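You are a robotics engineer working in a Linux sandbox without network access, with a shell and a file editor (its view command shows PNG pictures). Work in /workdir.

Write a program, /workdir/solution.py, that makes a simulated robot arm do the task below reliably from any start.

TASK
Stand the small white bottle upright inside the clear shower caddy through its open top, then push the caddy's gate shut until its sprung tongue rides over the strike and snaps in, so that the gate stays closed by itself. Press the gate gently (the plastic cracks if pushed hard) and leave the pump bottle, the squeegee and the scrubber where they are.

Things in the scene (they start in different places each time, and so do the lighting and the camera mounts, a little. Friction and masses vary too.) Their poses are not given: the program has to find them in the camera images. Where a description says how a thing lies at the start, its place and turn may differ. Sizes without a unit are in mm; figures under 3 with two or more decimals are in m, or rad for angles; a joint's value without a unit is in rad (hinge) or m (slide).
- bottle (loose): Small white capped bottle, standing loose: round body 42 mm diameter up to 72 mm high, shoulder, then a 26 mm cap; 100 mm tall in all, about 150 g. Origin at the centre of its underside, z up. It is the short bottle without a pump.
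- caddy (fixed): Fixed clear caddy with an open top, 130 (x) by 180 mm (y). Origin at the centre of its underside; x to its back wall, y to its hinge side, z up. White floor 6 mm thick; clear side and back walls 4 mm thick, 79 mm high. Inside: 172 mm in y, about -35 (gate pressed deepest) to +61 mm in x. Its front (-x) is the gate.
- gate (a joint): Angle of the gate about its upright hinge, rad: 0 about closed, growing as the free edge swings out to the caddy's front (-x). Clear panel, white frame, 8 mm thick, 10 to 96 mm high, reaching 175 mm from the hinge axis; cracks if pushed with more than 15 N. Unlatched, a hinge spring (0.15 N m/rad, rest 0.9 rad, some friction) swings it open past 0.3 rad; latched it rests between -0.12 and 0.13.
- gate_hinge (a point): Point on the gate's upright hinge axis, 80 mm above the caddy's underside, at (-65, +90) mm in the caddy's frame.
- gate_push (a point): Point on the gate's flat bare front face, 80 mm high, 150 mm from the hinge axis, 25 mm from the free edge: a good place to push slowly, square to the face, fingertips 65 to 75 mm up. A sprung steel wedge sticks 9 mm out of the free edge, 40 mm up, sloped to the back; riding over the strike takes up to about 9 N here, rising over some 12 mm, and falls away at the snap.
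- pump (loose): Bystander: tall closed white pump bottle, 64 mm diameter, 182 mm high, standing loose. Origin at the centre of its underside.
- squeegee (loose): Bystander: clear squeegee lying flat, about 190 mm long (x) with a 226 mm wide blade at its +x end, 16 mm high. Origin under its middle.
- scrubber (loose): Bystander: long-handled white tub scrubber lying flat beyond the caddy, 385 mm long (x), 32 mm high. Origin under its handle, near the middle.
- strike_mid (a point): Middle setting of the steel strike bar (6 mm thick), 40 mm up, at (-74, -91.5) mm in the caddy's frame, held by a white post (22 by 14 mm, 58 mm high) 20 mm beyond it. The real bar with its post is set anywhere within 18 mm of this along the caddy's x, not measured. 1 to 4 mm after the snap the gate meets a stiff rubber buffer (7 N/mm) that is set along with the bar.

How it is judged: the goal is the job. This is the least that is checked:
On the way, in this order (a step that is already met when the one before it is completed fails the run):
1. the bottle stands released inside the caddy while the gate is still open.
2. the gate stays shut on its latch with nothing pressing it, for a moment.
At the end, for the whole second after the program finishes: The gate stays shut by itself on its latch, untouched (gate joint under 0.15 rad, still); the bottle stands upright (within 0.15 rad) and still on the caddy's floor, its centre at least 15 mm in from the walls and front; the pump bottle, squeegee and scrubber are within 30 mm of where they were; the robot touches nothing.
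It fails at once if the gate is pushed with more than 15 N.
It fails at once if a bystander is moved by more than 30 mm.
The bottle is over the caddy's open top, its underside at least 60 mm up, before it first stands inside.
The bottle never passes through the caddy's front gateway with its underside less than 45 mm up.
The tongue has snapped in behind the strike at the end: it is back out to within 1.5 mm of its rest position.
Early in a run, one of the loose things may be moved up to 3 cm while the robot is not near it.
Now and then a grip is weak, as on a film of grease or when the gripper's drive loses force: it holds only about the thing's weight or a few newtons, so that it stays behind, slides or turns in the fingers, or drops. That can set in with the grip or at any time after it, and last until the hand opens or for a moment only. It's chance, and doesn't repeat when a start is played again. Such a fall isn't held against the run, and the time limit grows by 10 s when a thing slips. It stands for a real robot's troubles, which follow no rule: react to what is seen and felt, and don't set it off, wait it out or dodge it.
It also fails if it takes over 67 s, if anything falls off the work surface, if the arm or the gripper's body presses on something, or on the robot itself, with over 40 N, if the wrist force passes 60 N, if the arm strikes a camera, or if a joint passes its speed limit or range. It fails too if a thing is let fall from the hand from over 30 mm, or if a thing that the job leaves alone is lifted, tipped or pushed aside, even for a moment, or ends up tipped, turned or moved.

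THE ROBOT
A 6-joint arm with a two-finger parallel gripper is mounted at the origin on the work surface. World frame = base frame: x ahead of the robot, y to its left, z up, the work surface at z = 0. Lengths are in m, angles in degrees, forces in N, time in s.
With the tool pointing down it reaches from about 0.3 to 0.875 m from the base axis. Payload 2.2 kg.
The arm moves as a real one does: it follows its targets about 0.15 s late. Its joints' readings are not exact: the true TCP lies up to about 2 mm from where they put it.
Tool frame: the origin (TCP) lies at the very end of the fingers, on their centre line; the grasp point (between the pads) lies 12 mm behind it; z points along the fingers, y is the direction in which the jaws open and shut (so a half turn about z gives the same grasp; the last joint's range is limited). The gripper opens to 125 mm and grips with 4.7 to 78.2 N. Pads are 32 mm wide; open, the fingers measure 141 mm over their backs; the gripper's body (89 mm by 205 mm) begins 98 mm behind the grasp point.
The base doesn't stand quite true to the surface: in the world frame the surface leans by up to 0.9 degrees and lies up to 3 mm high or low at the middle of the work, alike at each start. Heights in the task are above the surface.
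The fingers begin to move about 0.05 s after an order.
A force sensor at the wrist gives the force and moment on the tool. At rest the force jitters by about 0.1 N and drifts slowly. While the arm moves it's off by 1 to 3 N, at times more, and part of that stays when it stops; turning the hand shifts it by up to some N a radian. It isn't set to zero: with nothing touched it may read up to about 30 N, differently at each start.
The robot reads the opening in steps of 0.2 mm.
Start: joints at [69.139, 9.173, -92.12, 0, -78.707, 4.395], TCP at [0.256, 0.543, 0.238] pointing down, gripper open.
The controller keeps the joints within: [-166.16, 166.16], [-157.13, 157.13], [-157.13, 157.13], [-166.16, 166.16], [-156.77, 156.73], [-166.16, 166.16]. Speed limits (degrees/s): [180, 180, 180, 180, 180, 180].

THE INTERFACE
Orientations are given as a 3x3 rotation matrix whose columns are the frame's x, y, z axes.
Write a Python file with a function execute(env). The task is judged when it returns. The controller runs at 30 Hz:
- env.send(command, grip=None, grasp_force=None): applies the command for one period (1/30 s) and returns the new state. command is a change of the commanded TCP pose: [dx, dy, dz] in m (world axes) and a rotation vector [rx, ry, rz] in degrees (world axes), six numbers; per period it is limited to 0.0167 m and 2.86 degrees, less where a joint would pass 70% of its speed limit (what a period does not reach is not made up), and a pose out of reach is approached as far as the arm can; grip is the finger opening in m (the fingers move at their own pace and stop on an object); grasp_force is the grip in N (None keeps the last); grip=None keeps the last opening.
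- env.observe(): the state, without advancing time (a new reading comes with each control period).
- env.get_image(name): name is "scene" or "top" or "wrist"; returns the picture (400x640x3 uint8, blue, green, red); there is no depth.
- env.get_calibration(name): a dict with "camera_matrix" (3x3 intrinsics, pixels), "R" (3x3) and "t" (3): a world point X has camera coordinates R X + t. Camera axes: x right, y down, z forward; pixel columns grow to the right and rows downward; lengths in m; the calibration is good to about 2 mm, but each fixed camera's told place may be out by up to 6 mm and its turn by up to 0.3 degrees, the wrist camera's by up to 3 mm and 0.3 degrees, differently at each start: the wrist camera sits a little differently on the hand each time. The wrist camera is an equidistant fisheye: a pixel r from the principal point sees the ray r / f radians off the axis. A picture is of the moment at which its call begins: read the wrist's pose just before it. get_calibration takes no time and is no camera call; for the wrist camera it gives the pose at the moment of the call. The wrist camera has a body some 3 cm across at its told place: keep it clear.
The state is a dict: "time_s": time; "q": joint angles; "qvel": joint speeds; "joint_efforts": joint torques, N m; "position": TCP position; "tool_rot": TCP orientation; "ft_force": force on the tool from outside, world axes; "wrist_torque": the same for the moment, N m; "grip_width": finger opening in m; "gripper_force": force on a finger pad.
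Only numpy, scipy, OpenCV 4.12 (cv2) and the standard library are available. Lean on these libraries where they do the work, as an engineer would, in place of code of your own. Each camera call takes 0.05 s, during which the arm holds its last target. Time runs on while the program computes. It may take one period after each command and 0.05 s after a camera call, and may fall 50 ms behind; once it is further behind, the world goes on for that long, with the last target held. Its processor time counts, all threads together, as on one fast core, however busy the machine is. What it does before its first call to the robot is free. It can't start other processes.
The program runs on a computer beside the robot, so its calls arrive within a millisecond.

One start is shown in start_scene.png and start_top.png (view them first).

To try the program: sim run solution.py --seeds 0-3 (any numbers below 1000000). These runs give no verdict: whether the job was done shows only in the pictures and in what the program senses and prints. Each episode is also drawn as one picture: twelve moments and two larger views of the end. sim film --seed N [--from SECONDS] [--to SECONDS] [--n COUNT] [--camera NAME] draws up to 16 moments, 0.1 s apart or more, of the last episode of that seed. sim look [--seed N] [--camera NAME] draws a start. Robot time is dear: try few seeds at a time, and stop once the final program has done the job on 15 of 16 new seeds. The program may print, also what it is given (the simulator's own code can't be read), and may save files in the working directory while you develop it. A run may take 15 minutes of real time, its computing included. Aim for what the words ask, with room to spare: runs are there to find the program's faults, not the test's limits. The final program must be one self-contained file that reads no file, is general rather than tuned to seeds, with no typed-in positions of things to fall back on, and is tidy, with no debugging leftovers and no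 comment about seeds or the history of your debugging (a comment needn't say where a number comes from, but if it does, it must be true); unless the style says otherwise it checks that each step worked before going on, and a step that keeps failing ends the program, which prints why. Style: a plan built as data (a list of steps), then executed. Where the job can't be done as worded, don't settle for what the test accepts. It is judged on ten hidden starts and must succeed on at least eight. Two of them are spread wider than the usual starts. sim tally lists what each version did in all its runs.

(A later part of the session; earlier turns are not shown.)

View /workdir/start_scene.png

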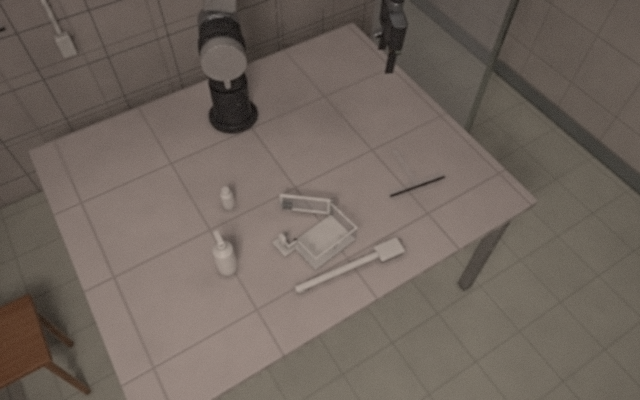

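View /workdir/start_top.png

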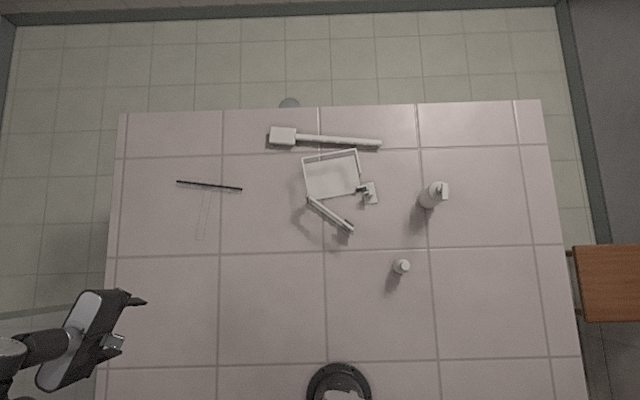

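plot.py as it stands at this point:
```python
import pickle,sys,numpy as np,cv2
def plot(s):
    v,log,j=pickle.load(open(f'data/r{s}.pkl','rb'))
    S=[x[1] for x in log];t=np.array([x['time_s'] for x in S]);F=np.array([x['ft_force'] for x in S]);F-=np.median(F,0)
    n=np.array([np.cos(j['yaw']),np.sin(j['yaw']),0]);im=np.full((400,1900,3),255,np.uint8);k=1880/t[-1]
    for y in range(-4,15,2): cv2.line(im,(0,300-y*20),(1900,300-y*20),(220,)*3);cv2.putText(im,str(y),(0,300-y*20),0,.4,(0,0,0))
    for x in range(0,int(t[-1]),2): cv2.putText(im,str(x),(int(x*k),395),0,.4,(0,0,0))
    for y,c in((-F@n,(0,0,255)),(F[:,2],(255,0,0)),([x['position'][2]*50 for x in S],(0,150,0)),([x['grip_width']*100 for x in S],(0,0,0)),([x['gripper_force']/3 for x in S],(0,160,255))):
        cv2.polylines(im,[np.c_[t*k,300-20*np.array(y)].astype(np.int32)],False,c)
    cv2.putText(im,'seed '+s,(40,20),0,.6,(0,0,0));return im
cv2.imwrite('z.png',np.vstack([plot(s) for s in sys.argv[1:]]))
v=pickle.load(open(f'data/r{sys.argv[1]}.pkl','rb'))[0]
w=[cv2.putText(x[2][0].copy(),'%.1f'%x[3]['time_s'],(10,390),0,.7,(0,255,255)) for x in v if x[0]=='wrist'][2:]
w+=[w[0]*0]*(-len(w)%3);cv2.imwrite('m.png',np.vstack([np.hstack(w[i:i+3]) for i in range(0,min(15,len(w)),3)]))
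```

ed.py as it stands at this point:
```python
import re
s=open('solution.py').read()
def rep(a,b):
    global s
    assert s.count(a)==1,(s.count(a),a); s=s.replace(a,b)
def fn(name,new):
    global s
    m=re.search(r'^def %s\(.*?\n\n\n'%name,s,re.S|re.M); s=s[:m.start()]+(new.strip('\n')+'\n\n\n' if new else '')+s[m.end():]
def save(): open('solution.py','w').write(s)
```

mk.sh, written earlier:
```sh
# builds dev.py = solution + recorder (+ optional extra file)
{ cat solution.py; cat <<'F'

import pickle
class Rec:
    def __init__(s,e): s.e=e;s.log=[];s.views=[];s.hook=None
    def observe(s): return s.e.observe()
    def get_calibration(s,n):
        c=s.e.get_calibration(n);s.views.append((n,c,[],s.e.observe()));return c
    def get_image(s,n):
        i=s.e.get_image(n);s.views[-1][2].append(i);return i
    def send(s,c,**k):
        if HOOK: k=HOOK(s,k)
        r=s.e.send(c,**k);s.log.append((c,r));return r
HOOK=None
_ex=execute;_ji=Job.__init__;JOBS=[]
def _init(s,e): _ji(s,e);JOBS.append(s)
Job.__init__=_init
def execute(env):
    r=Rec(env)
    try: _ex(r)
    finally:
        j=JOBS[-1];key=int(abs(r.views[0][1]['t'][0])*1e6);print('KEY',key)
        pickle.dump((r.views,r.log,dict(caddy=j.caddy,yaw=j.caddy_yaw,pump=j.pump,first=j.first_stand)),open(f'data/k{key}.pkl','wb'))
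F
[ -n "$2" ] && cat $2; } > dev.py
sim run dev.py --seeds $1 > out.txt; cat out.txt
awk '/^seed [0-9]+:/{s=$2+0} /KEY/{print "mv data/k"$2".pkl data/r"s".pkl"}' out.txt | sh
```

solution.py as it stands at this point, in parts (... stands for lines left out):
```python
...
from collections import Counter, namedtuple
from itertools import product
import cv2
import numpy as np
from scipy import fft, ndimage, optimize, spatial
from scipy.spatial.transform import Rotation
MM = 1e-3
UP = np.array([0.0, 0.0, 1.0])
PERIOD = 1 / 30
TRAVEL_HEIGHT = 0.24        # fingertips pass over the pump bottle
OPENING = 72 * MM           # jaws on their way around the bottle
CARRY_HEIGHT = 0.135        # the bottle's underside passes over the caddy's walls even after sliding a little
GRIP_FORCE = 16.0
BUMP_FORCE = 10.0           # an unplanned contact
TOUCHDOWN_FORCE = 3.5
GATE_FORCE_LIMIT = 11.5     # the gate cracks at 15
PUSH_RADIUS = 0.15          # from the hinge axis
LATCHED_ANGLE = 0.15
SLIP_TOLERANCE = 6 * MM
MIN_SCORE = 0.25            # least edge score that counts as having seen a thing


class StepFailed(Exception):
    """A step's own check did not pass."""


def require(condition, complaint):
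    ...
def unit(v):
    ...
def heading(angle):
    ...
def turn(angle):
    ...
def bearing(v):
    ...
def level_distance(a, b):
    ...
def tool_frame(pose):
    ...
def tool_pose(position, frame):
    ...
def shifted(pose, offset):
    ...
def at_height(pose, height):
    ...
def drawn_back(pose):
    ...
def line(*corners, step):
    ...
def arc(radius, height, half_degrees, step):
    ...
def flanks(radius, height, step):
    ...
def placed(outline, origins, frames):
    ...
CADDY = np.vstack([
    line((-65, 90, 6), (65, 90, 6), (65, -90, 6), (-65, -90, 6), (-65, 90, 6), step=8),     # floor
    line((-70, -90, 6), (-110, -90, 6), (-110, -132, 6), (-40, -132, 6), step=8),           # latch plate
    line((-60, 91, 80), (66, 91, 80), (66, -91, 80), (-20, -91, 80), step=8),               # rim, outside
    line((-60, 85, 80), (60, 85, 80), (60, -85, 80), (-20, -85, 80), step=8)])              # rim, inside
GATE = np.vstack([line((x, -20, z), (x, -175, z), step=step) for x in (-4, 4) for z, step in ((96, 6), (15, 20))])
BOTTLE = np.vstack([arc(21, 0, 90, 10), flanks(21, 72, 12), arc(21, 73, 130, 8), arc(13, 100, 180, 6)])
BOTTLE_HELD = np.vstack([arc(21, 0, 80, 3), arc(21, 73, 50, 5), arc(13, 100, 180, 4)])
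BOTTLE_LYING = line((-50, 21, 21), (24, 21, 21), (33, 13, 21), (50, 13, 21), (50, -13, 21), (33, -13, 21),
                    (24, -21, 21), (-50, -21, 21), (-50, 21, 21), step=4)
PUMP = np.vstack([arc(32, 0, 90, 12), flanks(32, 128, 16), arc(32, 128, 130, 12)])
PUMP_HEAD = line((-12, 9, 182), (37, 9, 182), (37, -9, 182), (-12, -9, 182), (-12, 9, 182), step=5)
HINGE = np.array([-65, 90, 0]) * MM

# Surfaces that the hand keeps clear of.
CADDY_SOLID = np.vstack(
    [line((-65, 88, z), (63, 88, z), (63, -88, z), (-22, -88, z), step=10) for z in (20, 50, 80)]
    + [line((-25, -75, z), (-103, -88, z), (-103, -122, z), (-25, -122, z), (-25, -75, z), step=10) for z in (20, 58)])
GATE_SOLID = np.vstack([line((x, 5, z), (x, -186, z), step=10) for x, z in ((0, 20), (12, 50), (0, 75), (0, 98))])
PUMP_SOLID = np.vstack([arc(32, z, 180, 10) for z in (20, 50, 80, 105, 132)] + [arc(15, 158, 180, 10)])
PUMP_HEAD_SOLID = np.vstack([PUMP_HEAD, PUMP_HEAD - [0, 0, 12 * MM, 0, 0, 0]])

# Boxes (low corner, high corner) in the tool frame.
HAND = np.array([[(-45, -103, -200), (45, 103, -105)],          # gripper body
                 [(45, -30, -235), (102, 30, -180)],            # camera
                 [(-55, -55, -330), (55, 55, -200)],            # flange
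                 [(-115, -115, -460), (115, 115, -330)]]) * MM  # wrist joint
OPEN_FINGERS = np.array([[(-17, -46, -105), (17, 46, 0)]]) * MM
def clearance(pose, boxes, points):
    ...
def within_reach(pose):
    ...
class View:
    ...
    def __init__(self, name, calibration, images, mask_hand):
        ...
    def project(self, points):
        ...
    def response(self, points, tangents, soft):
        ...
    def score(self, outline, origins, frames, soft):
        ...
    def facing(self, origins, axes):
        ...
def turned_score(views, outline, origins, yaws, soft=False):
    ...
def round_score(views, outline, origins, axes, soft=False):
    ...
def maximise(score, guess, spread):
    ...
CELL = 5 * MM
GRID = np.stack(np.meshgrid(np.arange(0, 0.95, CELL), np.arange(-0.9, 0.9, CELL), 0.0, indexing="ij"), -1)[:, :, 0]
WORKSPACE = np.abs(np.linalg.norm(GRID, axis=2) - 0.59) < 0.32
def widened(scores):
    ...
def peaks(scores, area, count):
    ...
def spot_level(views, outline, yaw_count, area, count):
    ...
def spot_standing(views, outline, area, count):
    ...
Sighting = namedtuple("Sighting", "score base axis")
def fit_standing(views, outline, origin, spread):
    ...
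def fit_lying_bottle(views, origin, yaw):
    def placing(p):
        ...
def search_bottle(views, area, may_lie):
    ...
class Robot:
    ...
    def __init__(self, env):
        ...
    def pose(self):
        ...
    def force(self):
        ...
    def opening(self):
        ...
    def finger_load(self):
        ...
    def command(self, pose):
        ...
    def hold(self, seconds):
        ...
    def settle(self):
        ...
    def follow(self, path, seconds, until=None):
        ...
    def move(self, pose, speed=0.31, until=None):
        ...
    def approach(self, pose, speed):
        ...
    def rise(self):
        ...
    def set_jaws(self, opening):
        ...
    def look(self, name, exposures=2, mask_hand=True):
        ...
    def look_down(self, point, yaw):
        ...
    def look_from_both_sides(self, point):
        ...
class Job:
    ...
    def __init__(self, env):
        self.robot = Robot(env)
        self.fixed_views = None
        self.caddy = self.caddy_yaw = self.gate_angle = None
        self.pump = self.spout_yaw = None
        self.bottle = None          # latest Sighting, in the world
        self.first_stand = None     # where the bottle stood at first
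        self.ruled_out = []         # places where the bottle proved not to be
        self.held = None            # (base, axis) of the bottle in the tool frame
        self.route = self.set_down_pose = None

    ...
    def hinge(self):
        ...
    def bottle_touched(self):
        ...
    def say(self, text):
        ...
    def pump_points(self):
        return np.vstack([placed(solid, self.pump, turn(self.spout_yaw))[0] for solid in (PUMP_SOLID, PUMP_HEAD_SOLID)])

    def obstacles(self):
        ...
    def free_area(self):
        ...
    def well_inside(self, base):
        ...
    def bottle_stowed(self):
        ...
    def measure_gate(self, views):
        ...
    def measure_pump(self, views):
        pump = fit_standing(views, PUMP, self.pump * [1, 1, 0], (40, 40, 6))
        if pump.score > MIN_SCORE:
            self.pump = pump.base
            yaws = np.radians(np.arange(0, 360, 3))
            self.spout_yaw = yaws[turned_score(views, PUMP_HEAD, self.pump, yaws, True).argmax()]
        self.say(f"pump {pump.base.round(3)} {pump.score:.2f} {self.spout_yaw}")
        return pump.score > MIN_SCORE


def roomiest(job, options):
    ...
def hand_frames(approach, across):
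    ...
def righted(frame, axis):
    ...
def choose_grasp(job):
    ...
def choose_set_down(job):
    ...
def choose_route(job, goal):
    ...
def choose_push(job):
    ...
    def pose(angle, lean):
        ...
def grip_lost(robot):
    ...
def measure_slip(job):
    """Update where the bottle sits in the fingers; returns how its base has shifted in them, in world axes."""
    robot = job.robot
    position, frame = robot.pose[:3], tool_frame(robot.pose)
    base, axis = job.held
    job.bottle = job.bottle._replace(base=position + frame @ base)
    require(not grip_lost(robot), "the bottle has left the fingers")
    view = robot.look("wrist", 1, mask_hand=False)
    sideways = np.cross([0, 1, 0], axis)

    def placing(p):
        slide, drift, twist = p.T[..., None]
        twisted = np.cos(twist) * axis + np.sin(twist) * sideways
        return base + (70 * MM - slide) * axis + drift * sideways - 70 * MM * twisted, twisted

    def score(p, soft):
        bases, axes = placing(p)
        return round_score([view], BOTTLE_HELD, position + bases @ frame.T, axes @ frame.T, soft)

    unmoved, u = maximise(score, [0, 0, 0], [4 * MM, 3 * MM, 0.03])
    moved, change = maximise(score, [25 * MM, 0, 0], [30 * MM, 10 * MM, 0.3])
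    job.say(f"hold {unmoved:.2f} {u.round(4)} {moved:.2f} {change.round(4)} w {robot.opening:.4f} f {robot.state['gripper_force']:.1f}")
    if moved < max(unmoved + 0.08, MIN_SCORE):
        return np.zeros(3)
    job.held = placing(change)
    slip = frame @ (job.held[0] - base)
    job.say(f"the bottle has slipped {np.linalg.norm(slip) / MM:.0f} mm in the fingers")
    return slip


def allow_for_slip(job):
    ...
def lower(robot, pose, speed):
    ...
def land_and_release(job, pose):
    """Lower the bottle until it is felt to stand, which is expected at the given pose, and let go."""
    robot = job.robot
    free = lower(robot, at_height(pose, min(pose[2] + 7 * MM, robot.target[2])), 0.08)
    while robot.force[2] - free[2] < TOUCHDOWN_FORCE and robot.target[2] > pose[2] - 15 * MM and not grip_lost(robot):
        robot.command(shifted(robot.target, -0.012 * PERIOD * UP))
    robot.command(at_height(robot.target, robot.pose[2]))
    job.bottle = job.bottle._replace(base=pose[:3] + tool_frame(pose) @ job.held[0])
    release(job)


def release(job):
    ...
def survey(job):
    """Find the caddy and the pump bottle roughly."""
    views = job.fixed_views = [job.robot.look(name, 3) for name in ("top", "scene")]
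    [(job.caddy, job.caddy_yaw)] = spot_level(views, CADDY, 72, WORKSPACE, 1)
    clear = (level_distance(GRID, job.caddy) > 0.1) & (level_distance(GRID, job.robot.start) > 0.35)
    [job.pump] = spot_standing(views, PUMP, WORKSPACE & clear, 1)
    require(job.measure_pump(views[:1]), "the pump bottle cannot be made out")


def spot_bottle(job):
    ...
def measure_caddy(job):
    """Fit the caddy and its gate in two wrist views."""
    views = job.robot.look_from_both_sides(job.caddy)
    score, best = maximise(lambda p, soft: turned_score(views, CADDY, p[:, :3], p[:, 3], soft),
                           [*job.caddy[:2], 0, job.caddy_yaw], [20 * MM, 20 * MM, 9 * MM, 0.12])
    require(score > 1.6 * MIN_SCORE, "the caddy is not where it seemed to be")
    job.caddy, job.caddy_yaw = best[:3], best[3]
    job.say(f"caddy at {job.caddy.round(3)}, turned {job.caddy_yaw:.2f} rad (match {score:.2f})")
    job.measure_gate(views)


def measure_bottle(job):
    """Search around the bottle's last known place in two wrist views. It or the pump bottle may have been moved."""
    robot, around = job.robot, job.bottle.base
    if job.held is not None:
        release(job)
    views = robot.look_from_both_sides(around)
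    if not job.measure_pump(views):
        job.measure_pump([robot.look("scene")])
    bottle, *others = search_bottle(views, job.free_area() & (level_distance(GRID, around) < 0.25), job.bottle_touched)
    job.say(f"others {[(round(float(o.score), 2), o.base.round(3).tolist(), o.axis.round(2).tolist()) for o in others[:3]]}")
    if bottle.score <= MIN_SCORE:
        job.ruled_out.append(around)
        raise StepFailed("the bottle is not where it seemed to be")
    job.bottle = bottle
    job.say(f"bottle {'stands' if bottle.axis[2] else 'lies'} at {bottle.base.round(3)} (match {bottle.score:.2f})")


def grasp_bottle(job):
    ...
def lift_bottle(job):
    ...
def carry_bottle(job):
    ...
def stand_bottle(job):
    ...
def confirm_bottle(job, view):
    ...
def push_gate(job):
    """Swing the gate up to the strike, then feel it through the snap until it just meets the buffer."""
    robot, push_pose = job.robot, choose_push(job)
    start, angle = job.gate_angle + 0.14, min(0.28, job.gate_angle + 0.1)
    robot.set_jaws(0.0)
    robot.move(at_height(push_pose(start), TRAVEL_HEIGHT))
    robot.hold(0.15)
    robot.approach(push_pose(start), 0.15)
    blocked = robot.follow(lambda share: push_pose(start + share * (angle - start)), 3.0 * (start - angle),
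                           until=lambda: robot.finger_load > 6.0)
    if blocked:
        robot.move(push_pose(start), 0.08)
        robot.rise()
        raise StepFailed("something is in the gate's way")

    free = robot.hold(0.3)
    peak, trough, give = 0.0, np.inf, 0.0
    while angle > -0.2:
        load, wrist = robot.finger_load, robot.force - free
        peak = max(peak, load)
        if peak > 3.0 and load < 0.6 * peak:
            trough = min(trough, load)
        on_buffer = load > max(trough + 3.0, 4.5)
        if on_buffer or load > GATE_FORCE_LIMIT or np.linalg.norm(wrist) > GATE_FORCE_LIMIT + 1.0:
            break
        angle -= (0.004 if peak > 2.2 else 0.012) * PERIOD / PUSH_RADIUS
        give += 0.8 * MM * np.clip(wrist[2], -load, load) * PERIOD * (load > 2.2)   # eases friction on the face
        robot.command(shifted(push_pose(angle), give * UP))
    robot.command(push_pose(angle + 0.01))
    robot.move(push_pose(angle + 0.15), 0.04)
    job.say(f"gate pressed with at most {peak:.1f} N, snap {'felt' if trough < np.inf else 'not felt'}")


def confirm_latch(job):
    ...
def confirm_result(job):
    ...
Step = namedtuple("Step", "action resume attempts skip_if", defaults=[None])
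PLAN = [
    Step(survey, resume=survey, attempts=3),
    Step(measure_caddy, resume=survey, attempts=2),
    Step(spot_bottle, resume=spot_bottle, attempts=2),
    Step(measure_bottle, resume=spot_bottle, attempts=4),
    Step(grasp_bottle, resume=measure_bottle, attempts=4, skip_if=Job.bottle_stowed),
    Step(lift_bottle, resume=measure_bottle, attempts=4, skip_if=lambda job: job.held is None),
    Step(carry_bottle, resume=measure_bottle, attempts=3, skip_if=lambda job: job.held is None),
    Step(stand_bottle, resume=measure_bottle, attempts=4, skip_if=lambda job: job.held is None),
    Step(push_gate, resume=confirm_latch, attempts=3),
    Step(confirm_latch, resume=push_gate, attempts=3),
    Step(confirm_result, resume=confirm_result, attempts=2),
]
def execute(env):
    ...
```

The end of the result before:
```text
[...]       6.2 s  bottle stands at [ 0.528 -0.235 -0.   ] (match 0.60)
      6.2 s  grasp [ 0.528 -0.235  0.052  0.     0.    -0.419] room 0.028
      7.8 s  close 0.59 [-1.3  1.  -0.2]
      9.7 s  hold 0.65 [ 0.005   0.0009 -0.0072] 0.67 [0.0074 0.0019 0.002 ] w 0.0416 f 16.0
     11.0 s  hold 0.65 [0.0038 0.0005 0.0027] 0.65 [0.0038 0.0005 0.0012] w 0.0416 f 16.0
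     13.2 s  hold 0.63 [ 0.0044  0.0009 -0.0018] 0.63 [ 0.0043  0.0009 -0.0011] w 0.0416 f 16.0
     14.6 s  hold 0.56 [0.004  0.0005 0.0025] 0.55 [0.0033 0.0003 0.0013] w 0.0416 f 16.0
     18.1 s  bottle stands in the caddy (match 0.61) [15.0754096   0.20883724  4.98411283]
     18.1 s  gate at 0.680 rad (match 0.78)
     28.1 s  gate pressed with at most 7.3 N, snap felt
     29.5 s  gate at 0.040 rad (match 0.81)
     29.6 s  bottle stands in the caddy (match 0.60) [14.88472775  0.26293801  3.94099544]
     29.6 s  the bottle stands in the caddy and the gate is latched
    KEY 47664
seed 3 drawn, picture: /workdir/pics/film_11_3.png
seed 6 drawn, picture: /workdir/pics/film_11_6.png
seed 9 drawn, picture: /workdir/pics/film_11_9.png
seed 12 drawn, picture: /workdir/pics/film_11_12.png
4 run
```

```bash
cd /workdir; cat > t5.py <<'E'
import pickle,numpy as np,cv2
from solution import *
def crop(v,img,c,items,h):
    u,w=v.project(np.array([c]));u,w=int(u[0]),int(w[0])
    im=cv2.getRectSubPix(np.mean(img,0,dtype=np.float32),(2*h+1,2*h+1),(u,w));im=np.clip((im-40)*1.7,0,255).astype(np.uint8)
    im=cv2.resize(im,(320,320),interpolation=cv2.INTER_CUBIC);k=320/(2*h+1)
    for P,col in items:
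        for a,b in zip(*v.project(P.reshape(-1,3))): cv2.circle(im,(int((a-u+h+.5)*k),int((b-w+h+.5)*k)),1,col,-1)
    return im
if __name__=='__main__':
  rows=[]
  for s,a,y in((3,(.427,-.171,0),5.65),(6,(.405,-.16,0),5.86),(9,(.492,-.203,0),3.665),(12,(.435,-.2,0),3.3)):
    v,log,j=pickle.load(open(f'data/r{s}.pkl','rb'));row=[]
    for n,c,im,st in v[:6]:
        V=View(n,c,im,True);o=[np.array([a]),j['pump'][None]]
        row.append(crop(V,im,j['pump']+.1*UP,[(placed(PUMP,q,V.facing(q,UP))[0],c) for q,c in zip(o,((0,0,255),(0,200,0)))]+[(placed(PUMP_HEAD,j['pump'],turn(y))[0],(255,0,0))],90 if V.fisheye else 38))
    rows.append(np.hstack(row))
  cv2.imwrite('m.png',np.vstack(rows))
E
python3 plot.py 3 6 9 12; python3 t5.py
```

View /workdir/m.png

View /workdir/z.png

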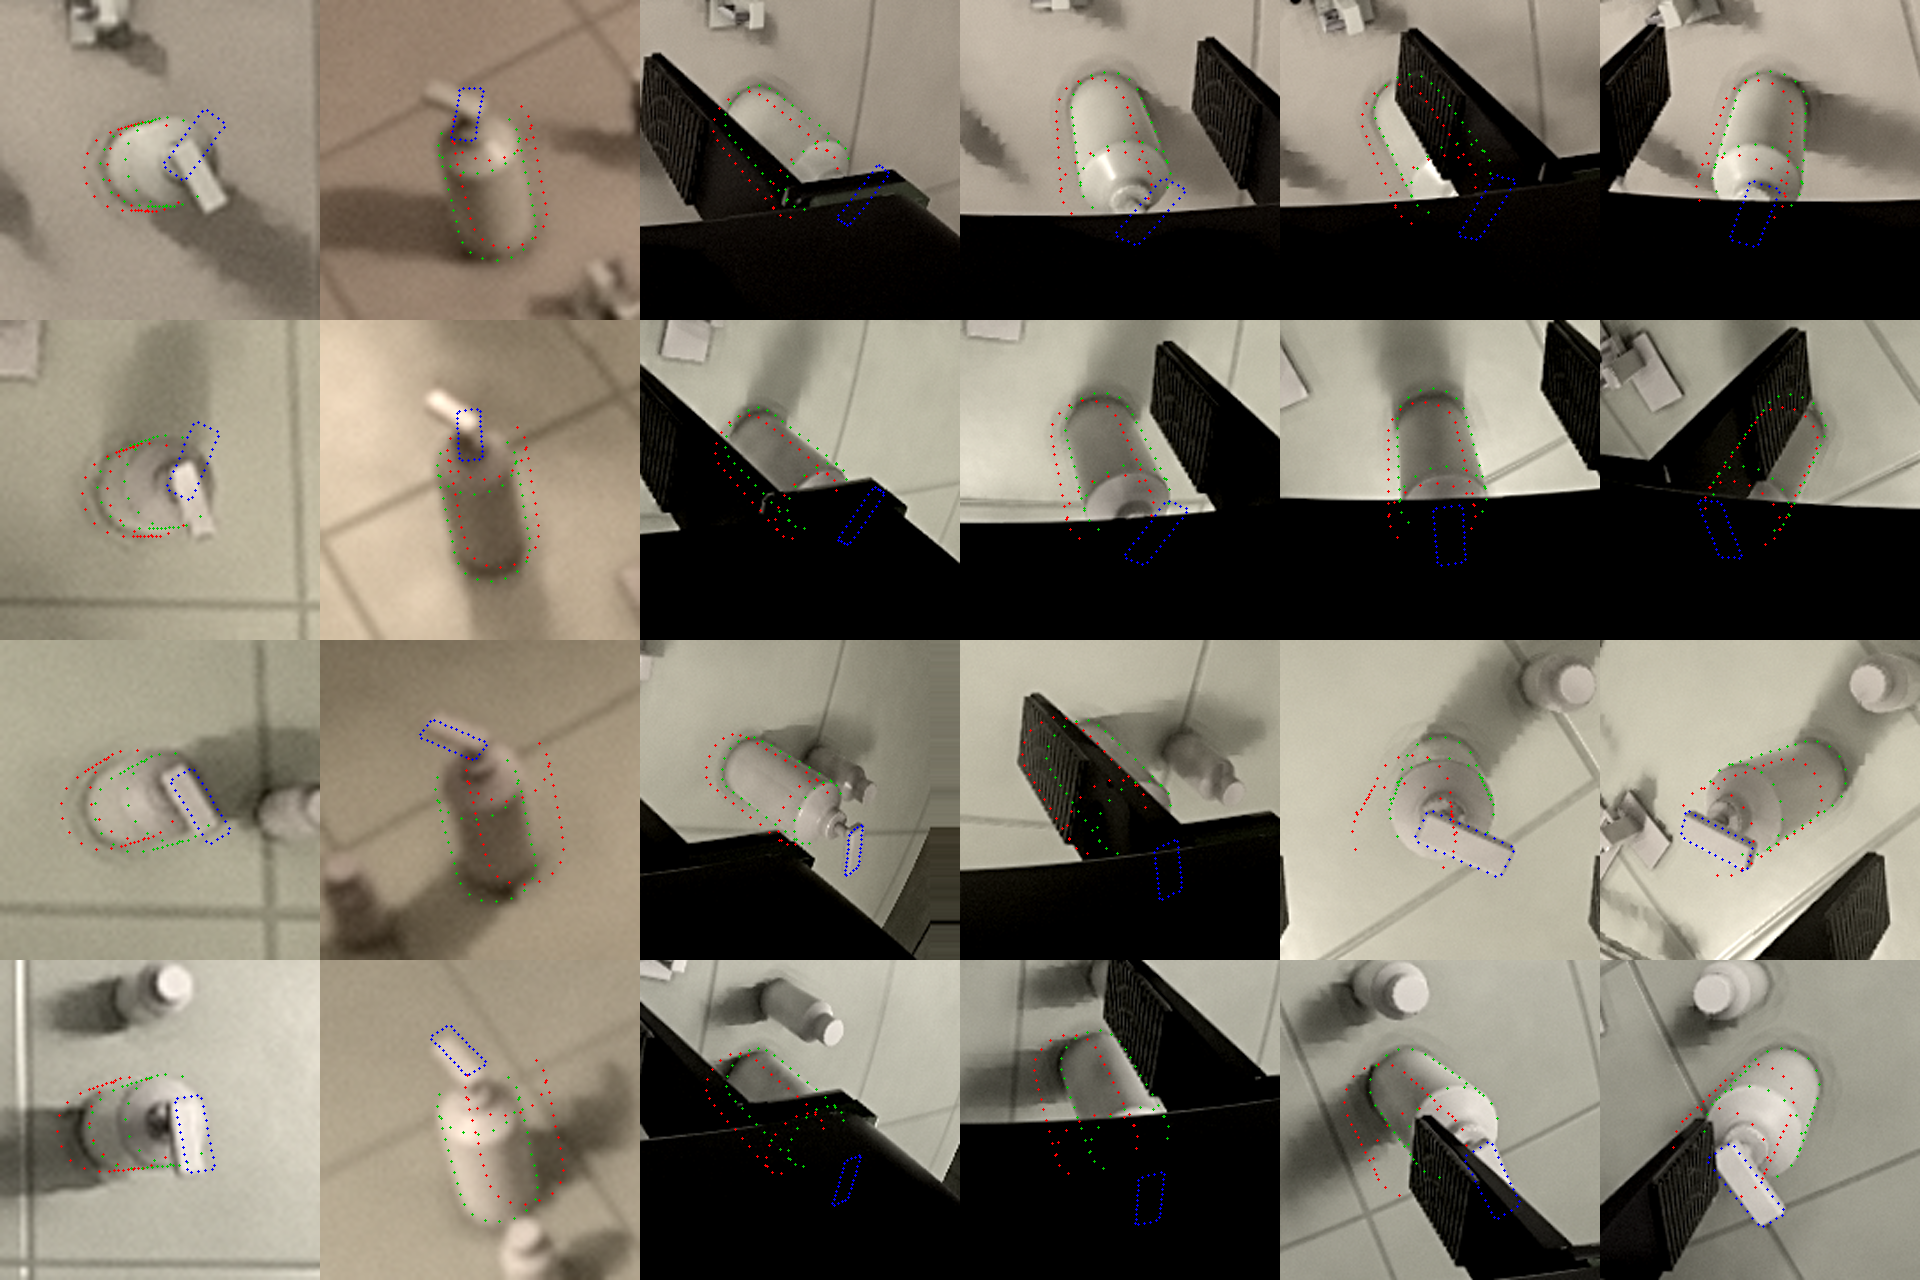

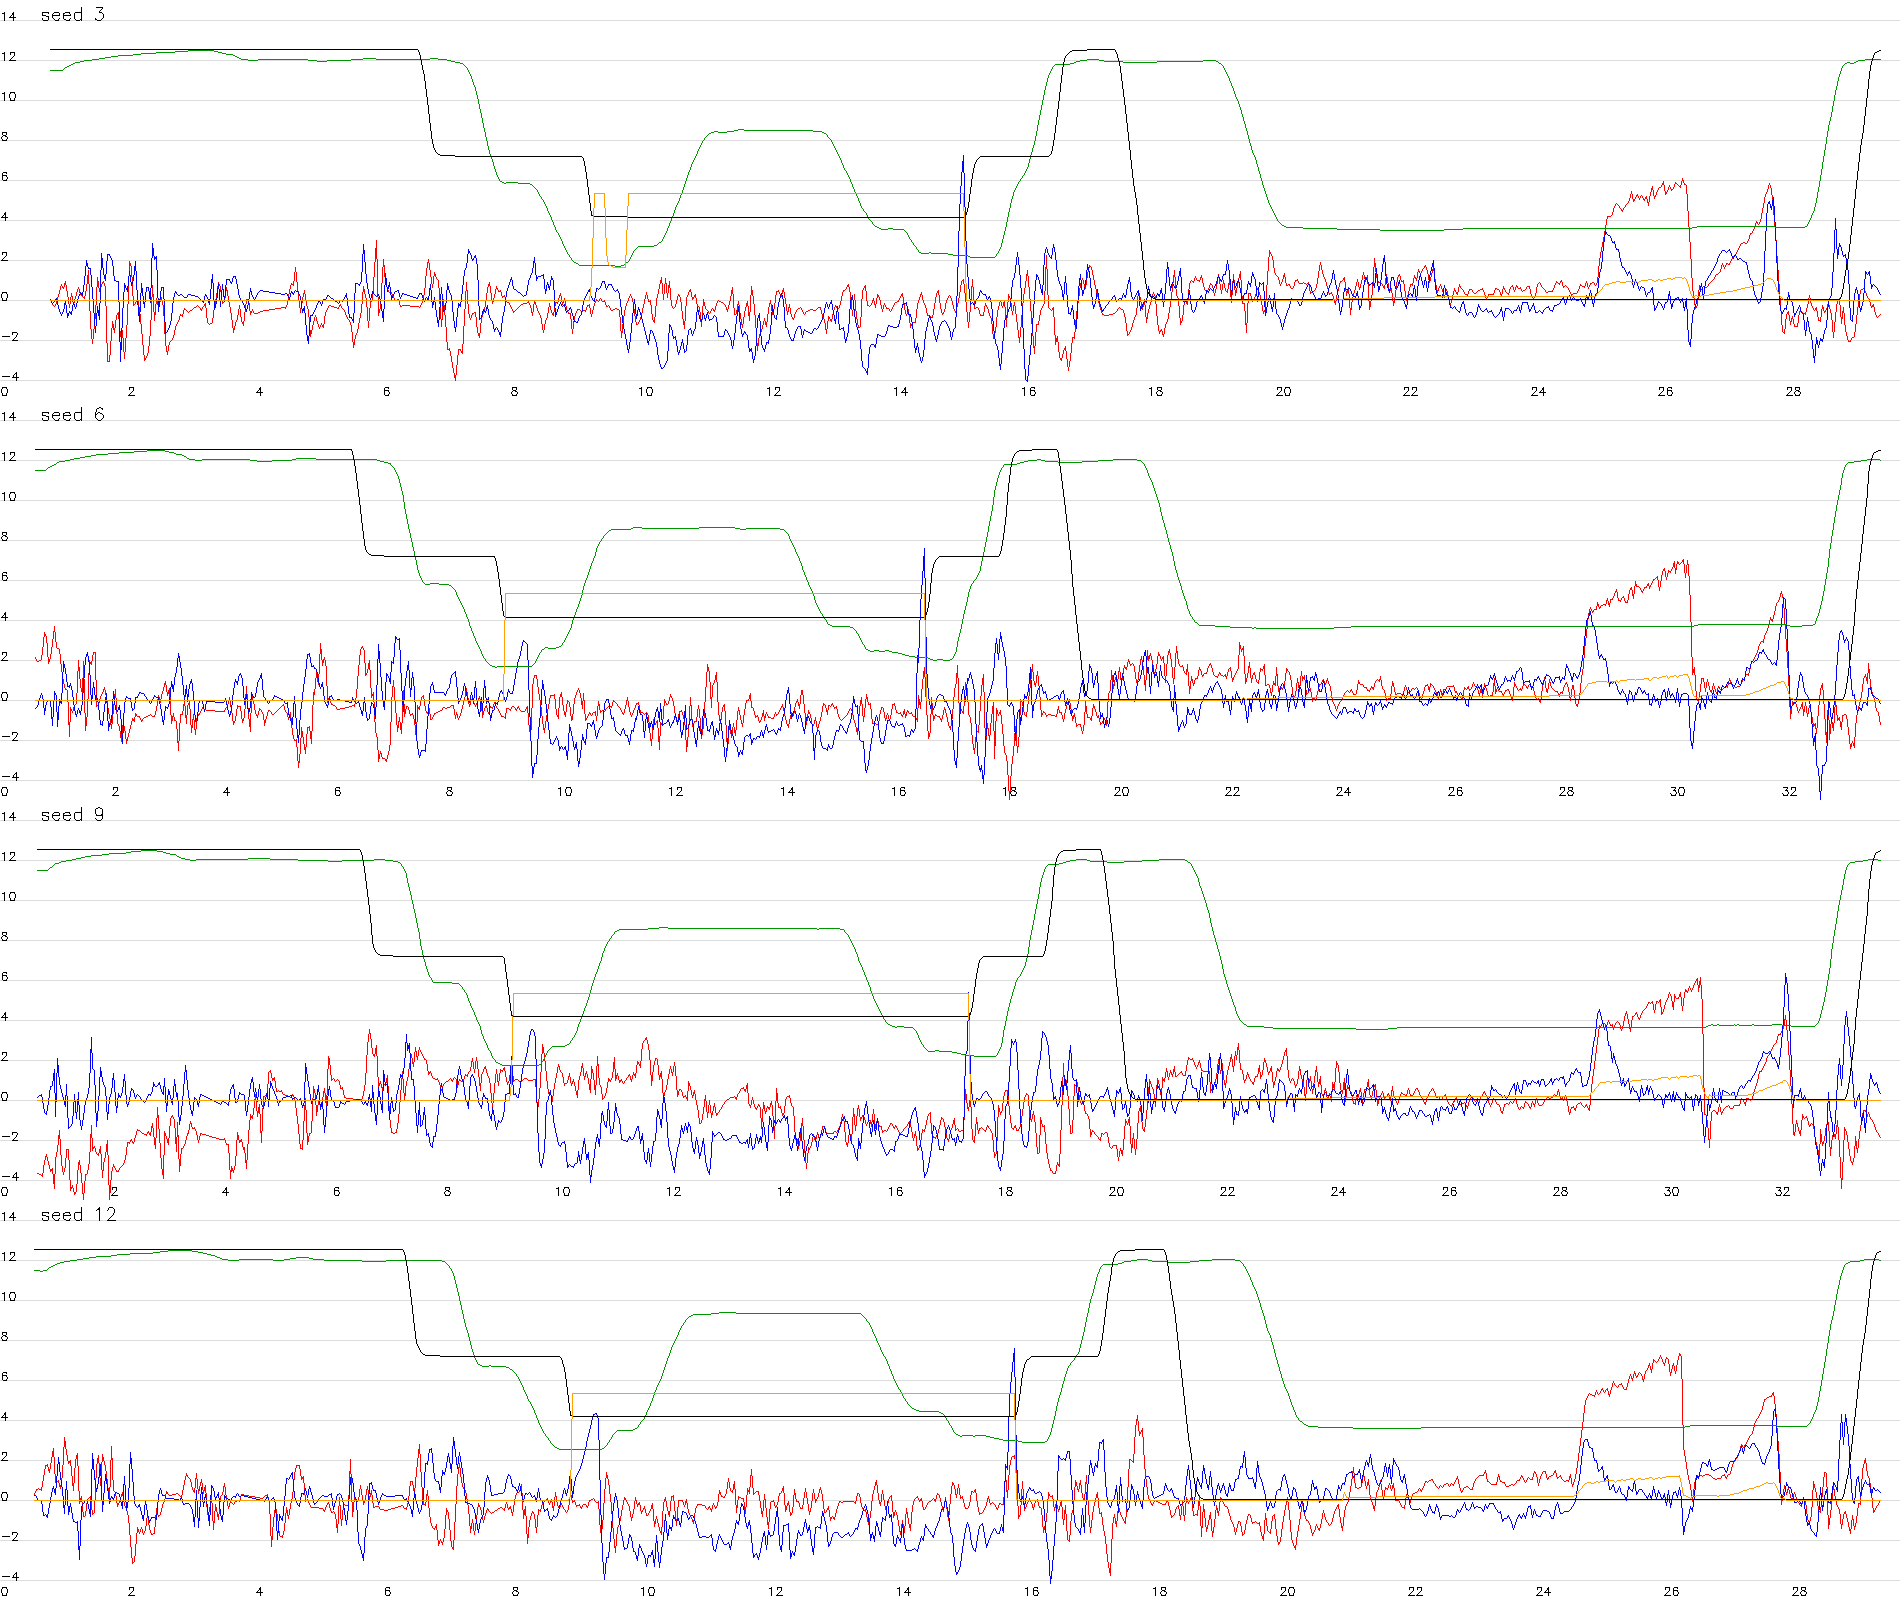

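```bash
cd /workdir; cat > e2.py <<'E'
from ed import *
import ed,re
rep("PUMP_HEAD = line((-12, 9, 182), (37, 9, 182), (37, -9, 182), (-12, -9, 182), (-12, 9, 182), step=5)\n","")
rep(""" + [arc(15, 158, 180, 10)])
PUMP_HEAD_SOLID = np.vstack([PUMP_HEAD, PUMP_HEAD - [0, 0, 12 * MM, 0, 0, 0]])""","""
                       + [arc(38, z, 180, 10) for z in (168, 182)])     # the spout, whichever way it points""")
rep("self.pump = self.spout_yaw = None","self.pump = None")
rep("np.vstack([placed(solid, self.pump, turn(self.spout_yaw))[0] for solid in (PUMP_SOLID, PUMP_HEAD_SOLID)])","self.pump + PUMP_SOLID[:, :3]")
rep("""            yaws = np.radians(np.arange(0, 360, 3))
            self.spout_yaw = yaws[turned_score(views, PUMP_HEAD, self.pump, yaws, True).argmax()]
""","")
rep(" {self.spout_yaw}","")
rep("job.measure_pump(views[:1])","job.measure_pump(views)")
rep("MIN_SCORE = 0.25 ","MIN_SCORE = 0.3  ")
rep("1.6 * MIN_SCORE","1.3 * MIN_SCORE")
rep("arc(21, 0, 80, 3), arc(21, 73, 50, 5), arc(13, 100, 180, 4)","arc(20.7, 0, 80, 3), arc(20.7, 73, 50, 5), arc(12.7, 100, 180, 4)")
rep("[4 * MM, 3 * MM, 0.03]","[5 * MM, 5 * MM, 0.03]")
rep('robot.look("wrist", 1, mask_hand=False)','robot.look("wrist", mask_hand=False)')
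rep("robot.target[2] > pose[2] - 15 * MM and","robot.target[2] > 22 * MM and")
rep("robot.command(push_pose(angle + 0.01))","robot.command(shifted(push_pose(angle + 0.01), give * UP))")
save()
E
python3 e2.py; cat > x2.py <<'E'
# forced drop part-way through the carry
T={}
def HOOK(s,k):
    j=JOBS[-1]
    if 'done' not in T and j.route and j.held is not None and level_distance(j.robot.pose,j.caddy)<DIST[round(j.caddy[0],1)]:
        T['done']=len(s.log);return dict(grip=0.046)
    if len(s.log)==T.get('done',-99)+7: return dict(grip=0.0)
    return k
DIST={.7:.125,.6:.27}
E
bash mk.sh 6,12 x2.py
```

```text
seed 6: ran (44.52 s, 1.12 s of it while the program computed)
  peaks (forces smoothed over 0.04 s; joint_speed as a share of its limit): {'wrist_N': 7.64, 'joint_speed': 0.45}
  printed:
      0.6 s  pump [ 0.405 -0.172 -0.006] 0.44
      3.8 s  caddy at [0.613 0.033 0.003], turned -0.08 rad (match 0.59)
      3.8 s  gate at 0.992 rad (match 0.46)
      4.0 s  spot 0.39 [ 0.58  -0.341 -0.002] next 0.29 [ 0.622 -0.352 -0.008]
      6.2 s  pump [ 0.411 -0.173 -0.004] 0.32
      6.4 s  others [(0.18, [0.511, -0.202, 0.007], [0.0, 0.0, 1.0]), (0.16, [0.644, -0.382, -0.003], [0.0, 0.0, 1.0])]
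      6.4 s  bottle stands at [ 0.601 -0.343 -0.002] (match 0.49)
      6.4 s  grasp [ 0.601 -0.343  0.034  0.     0.    -0.519] room 0.168
      8.0 s  close 0.45 [ 0.5  1.6 -0.3]
     10.0 s  hold 0.42 [0.0029 0.0015 0.0067] 0.42 [0.0043 0.0005 0.0952] w 0.0414 f 16.0
     11.3 s  hold 0.61 [-0.0022 -0.001  -0.0075] 0.61 [-0.002  -0.0009 -0.0066] w 0.0414 f 16.0
     12.9 s  carry_bottle: failed, the bottle has left the fingers
     15.8 s  pump [ 0.408 -0.172 -0.005] 0.31
     16.2 s  others [(0.34, [0.528, -0.268, 0.013], [1.0, 0.01, 0.0]), (0.32, [0.647, -0.163, 0.016], [0.04, 1.0, 0.0]), (0.24, [0.451, 0.051, 0.013], [0.98, 0.21, 0.0])]
     16.2 s  bottle stands at [ 0.622 -0.202  0.001] (match 0.51)
     16.2 s  grasp [ 0.622 -0.202  0.037  0.     0.    -0.314] room 0.068
     17.9 s  close 0.46 [ 0.   0.5 -0.5]
     19.9 s  hold 0.51 [0.0026 0.0015 0.0037] 0.40 [0.024  0.0074 0.1349] w 0.0416 f 16.0
     21.2 s  hold 0.57 [ 0.0026  0.0002 -0.0073] 0.57 [ 0.0026  0.0002 -0.0045] w 0.0416 f 16.0
     23.1 s  hold 0.60 [ 0.0015  0.0004 -0.0054] 0.60 [ 0.0017  0.0005 -0.0038] w 0.0416 f 16.0
     24.4 s  hold 0.43 [0.0021 0.0011 0.0064] 0.45 [ 0.0032 -0.0025  0.2543] w 0.0416 f 16.0
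     28.1 s  bottle stands in the caddy (match 0.50) [12.11072518 -0.9515867   5.43096204]
     28.1 s  gate at 0.992 rad (match 0.62)
     41.6 s  gate pressed with at most 7.7 N, snap felt
     43.1 s  gate at -0.100 rad (match 0.73)
     43.2 s  bottle stands in the caddy (match 0.52) [11.28159549 -3.19897642  6.46795038]
     43.2 s  the bottle stands in the caddy and the gate is latched
    KEY 19042
seed 12: ran (3.17 s, 0.97 s of it while the program computed)
  peaks (forces smoothed over 0.04 s; joint_speed as a share of its limit): {'wrist_N': 0.79, 'joint_speed': 0.0}
  printed:
      0.6 s  pump [ 0.437 -0.226 -0.007] 0.30
      0.6 s  survey: failed, the pump bottle cannot be made out
      1.2 s  pump [ 0.437 -0.226 -0.007] 0.30
      1.2 s  survey: failed, the pump bottle cannot be made out
      1.9 s  pump [ 0.447 -0.23   0.002] 0.27
      1.9 s  survey: failed, the pump bottle cannot be made out
      1.9 s  giving up after 3 failures of this step
    KEY 47664
seed 6 drawn, picture: /workdir/pics/film_13_6.png
2 run
```

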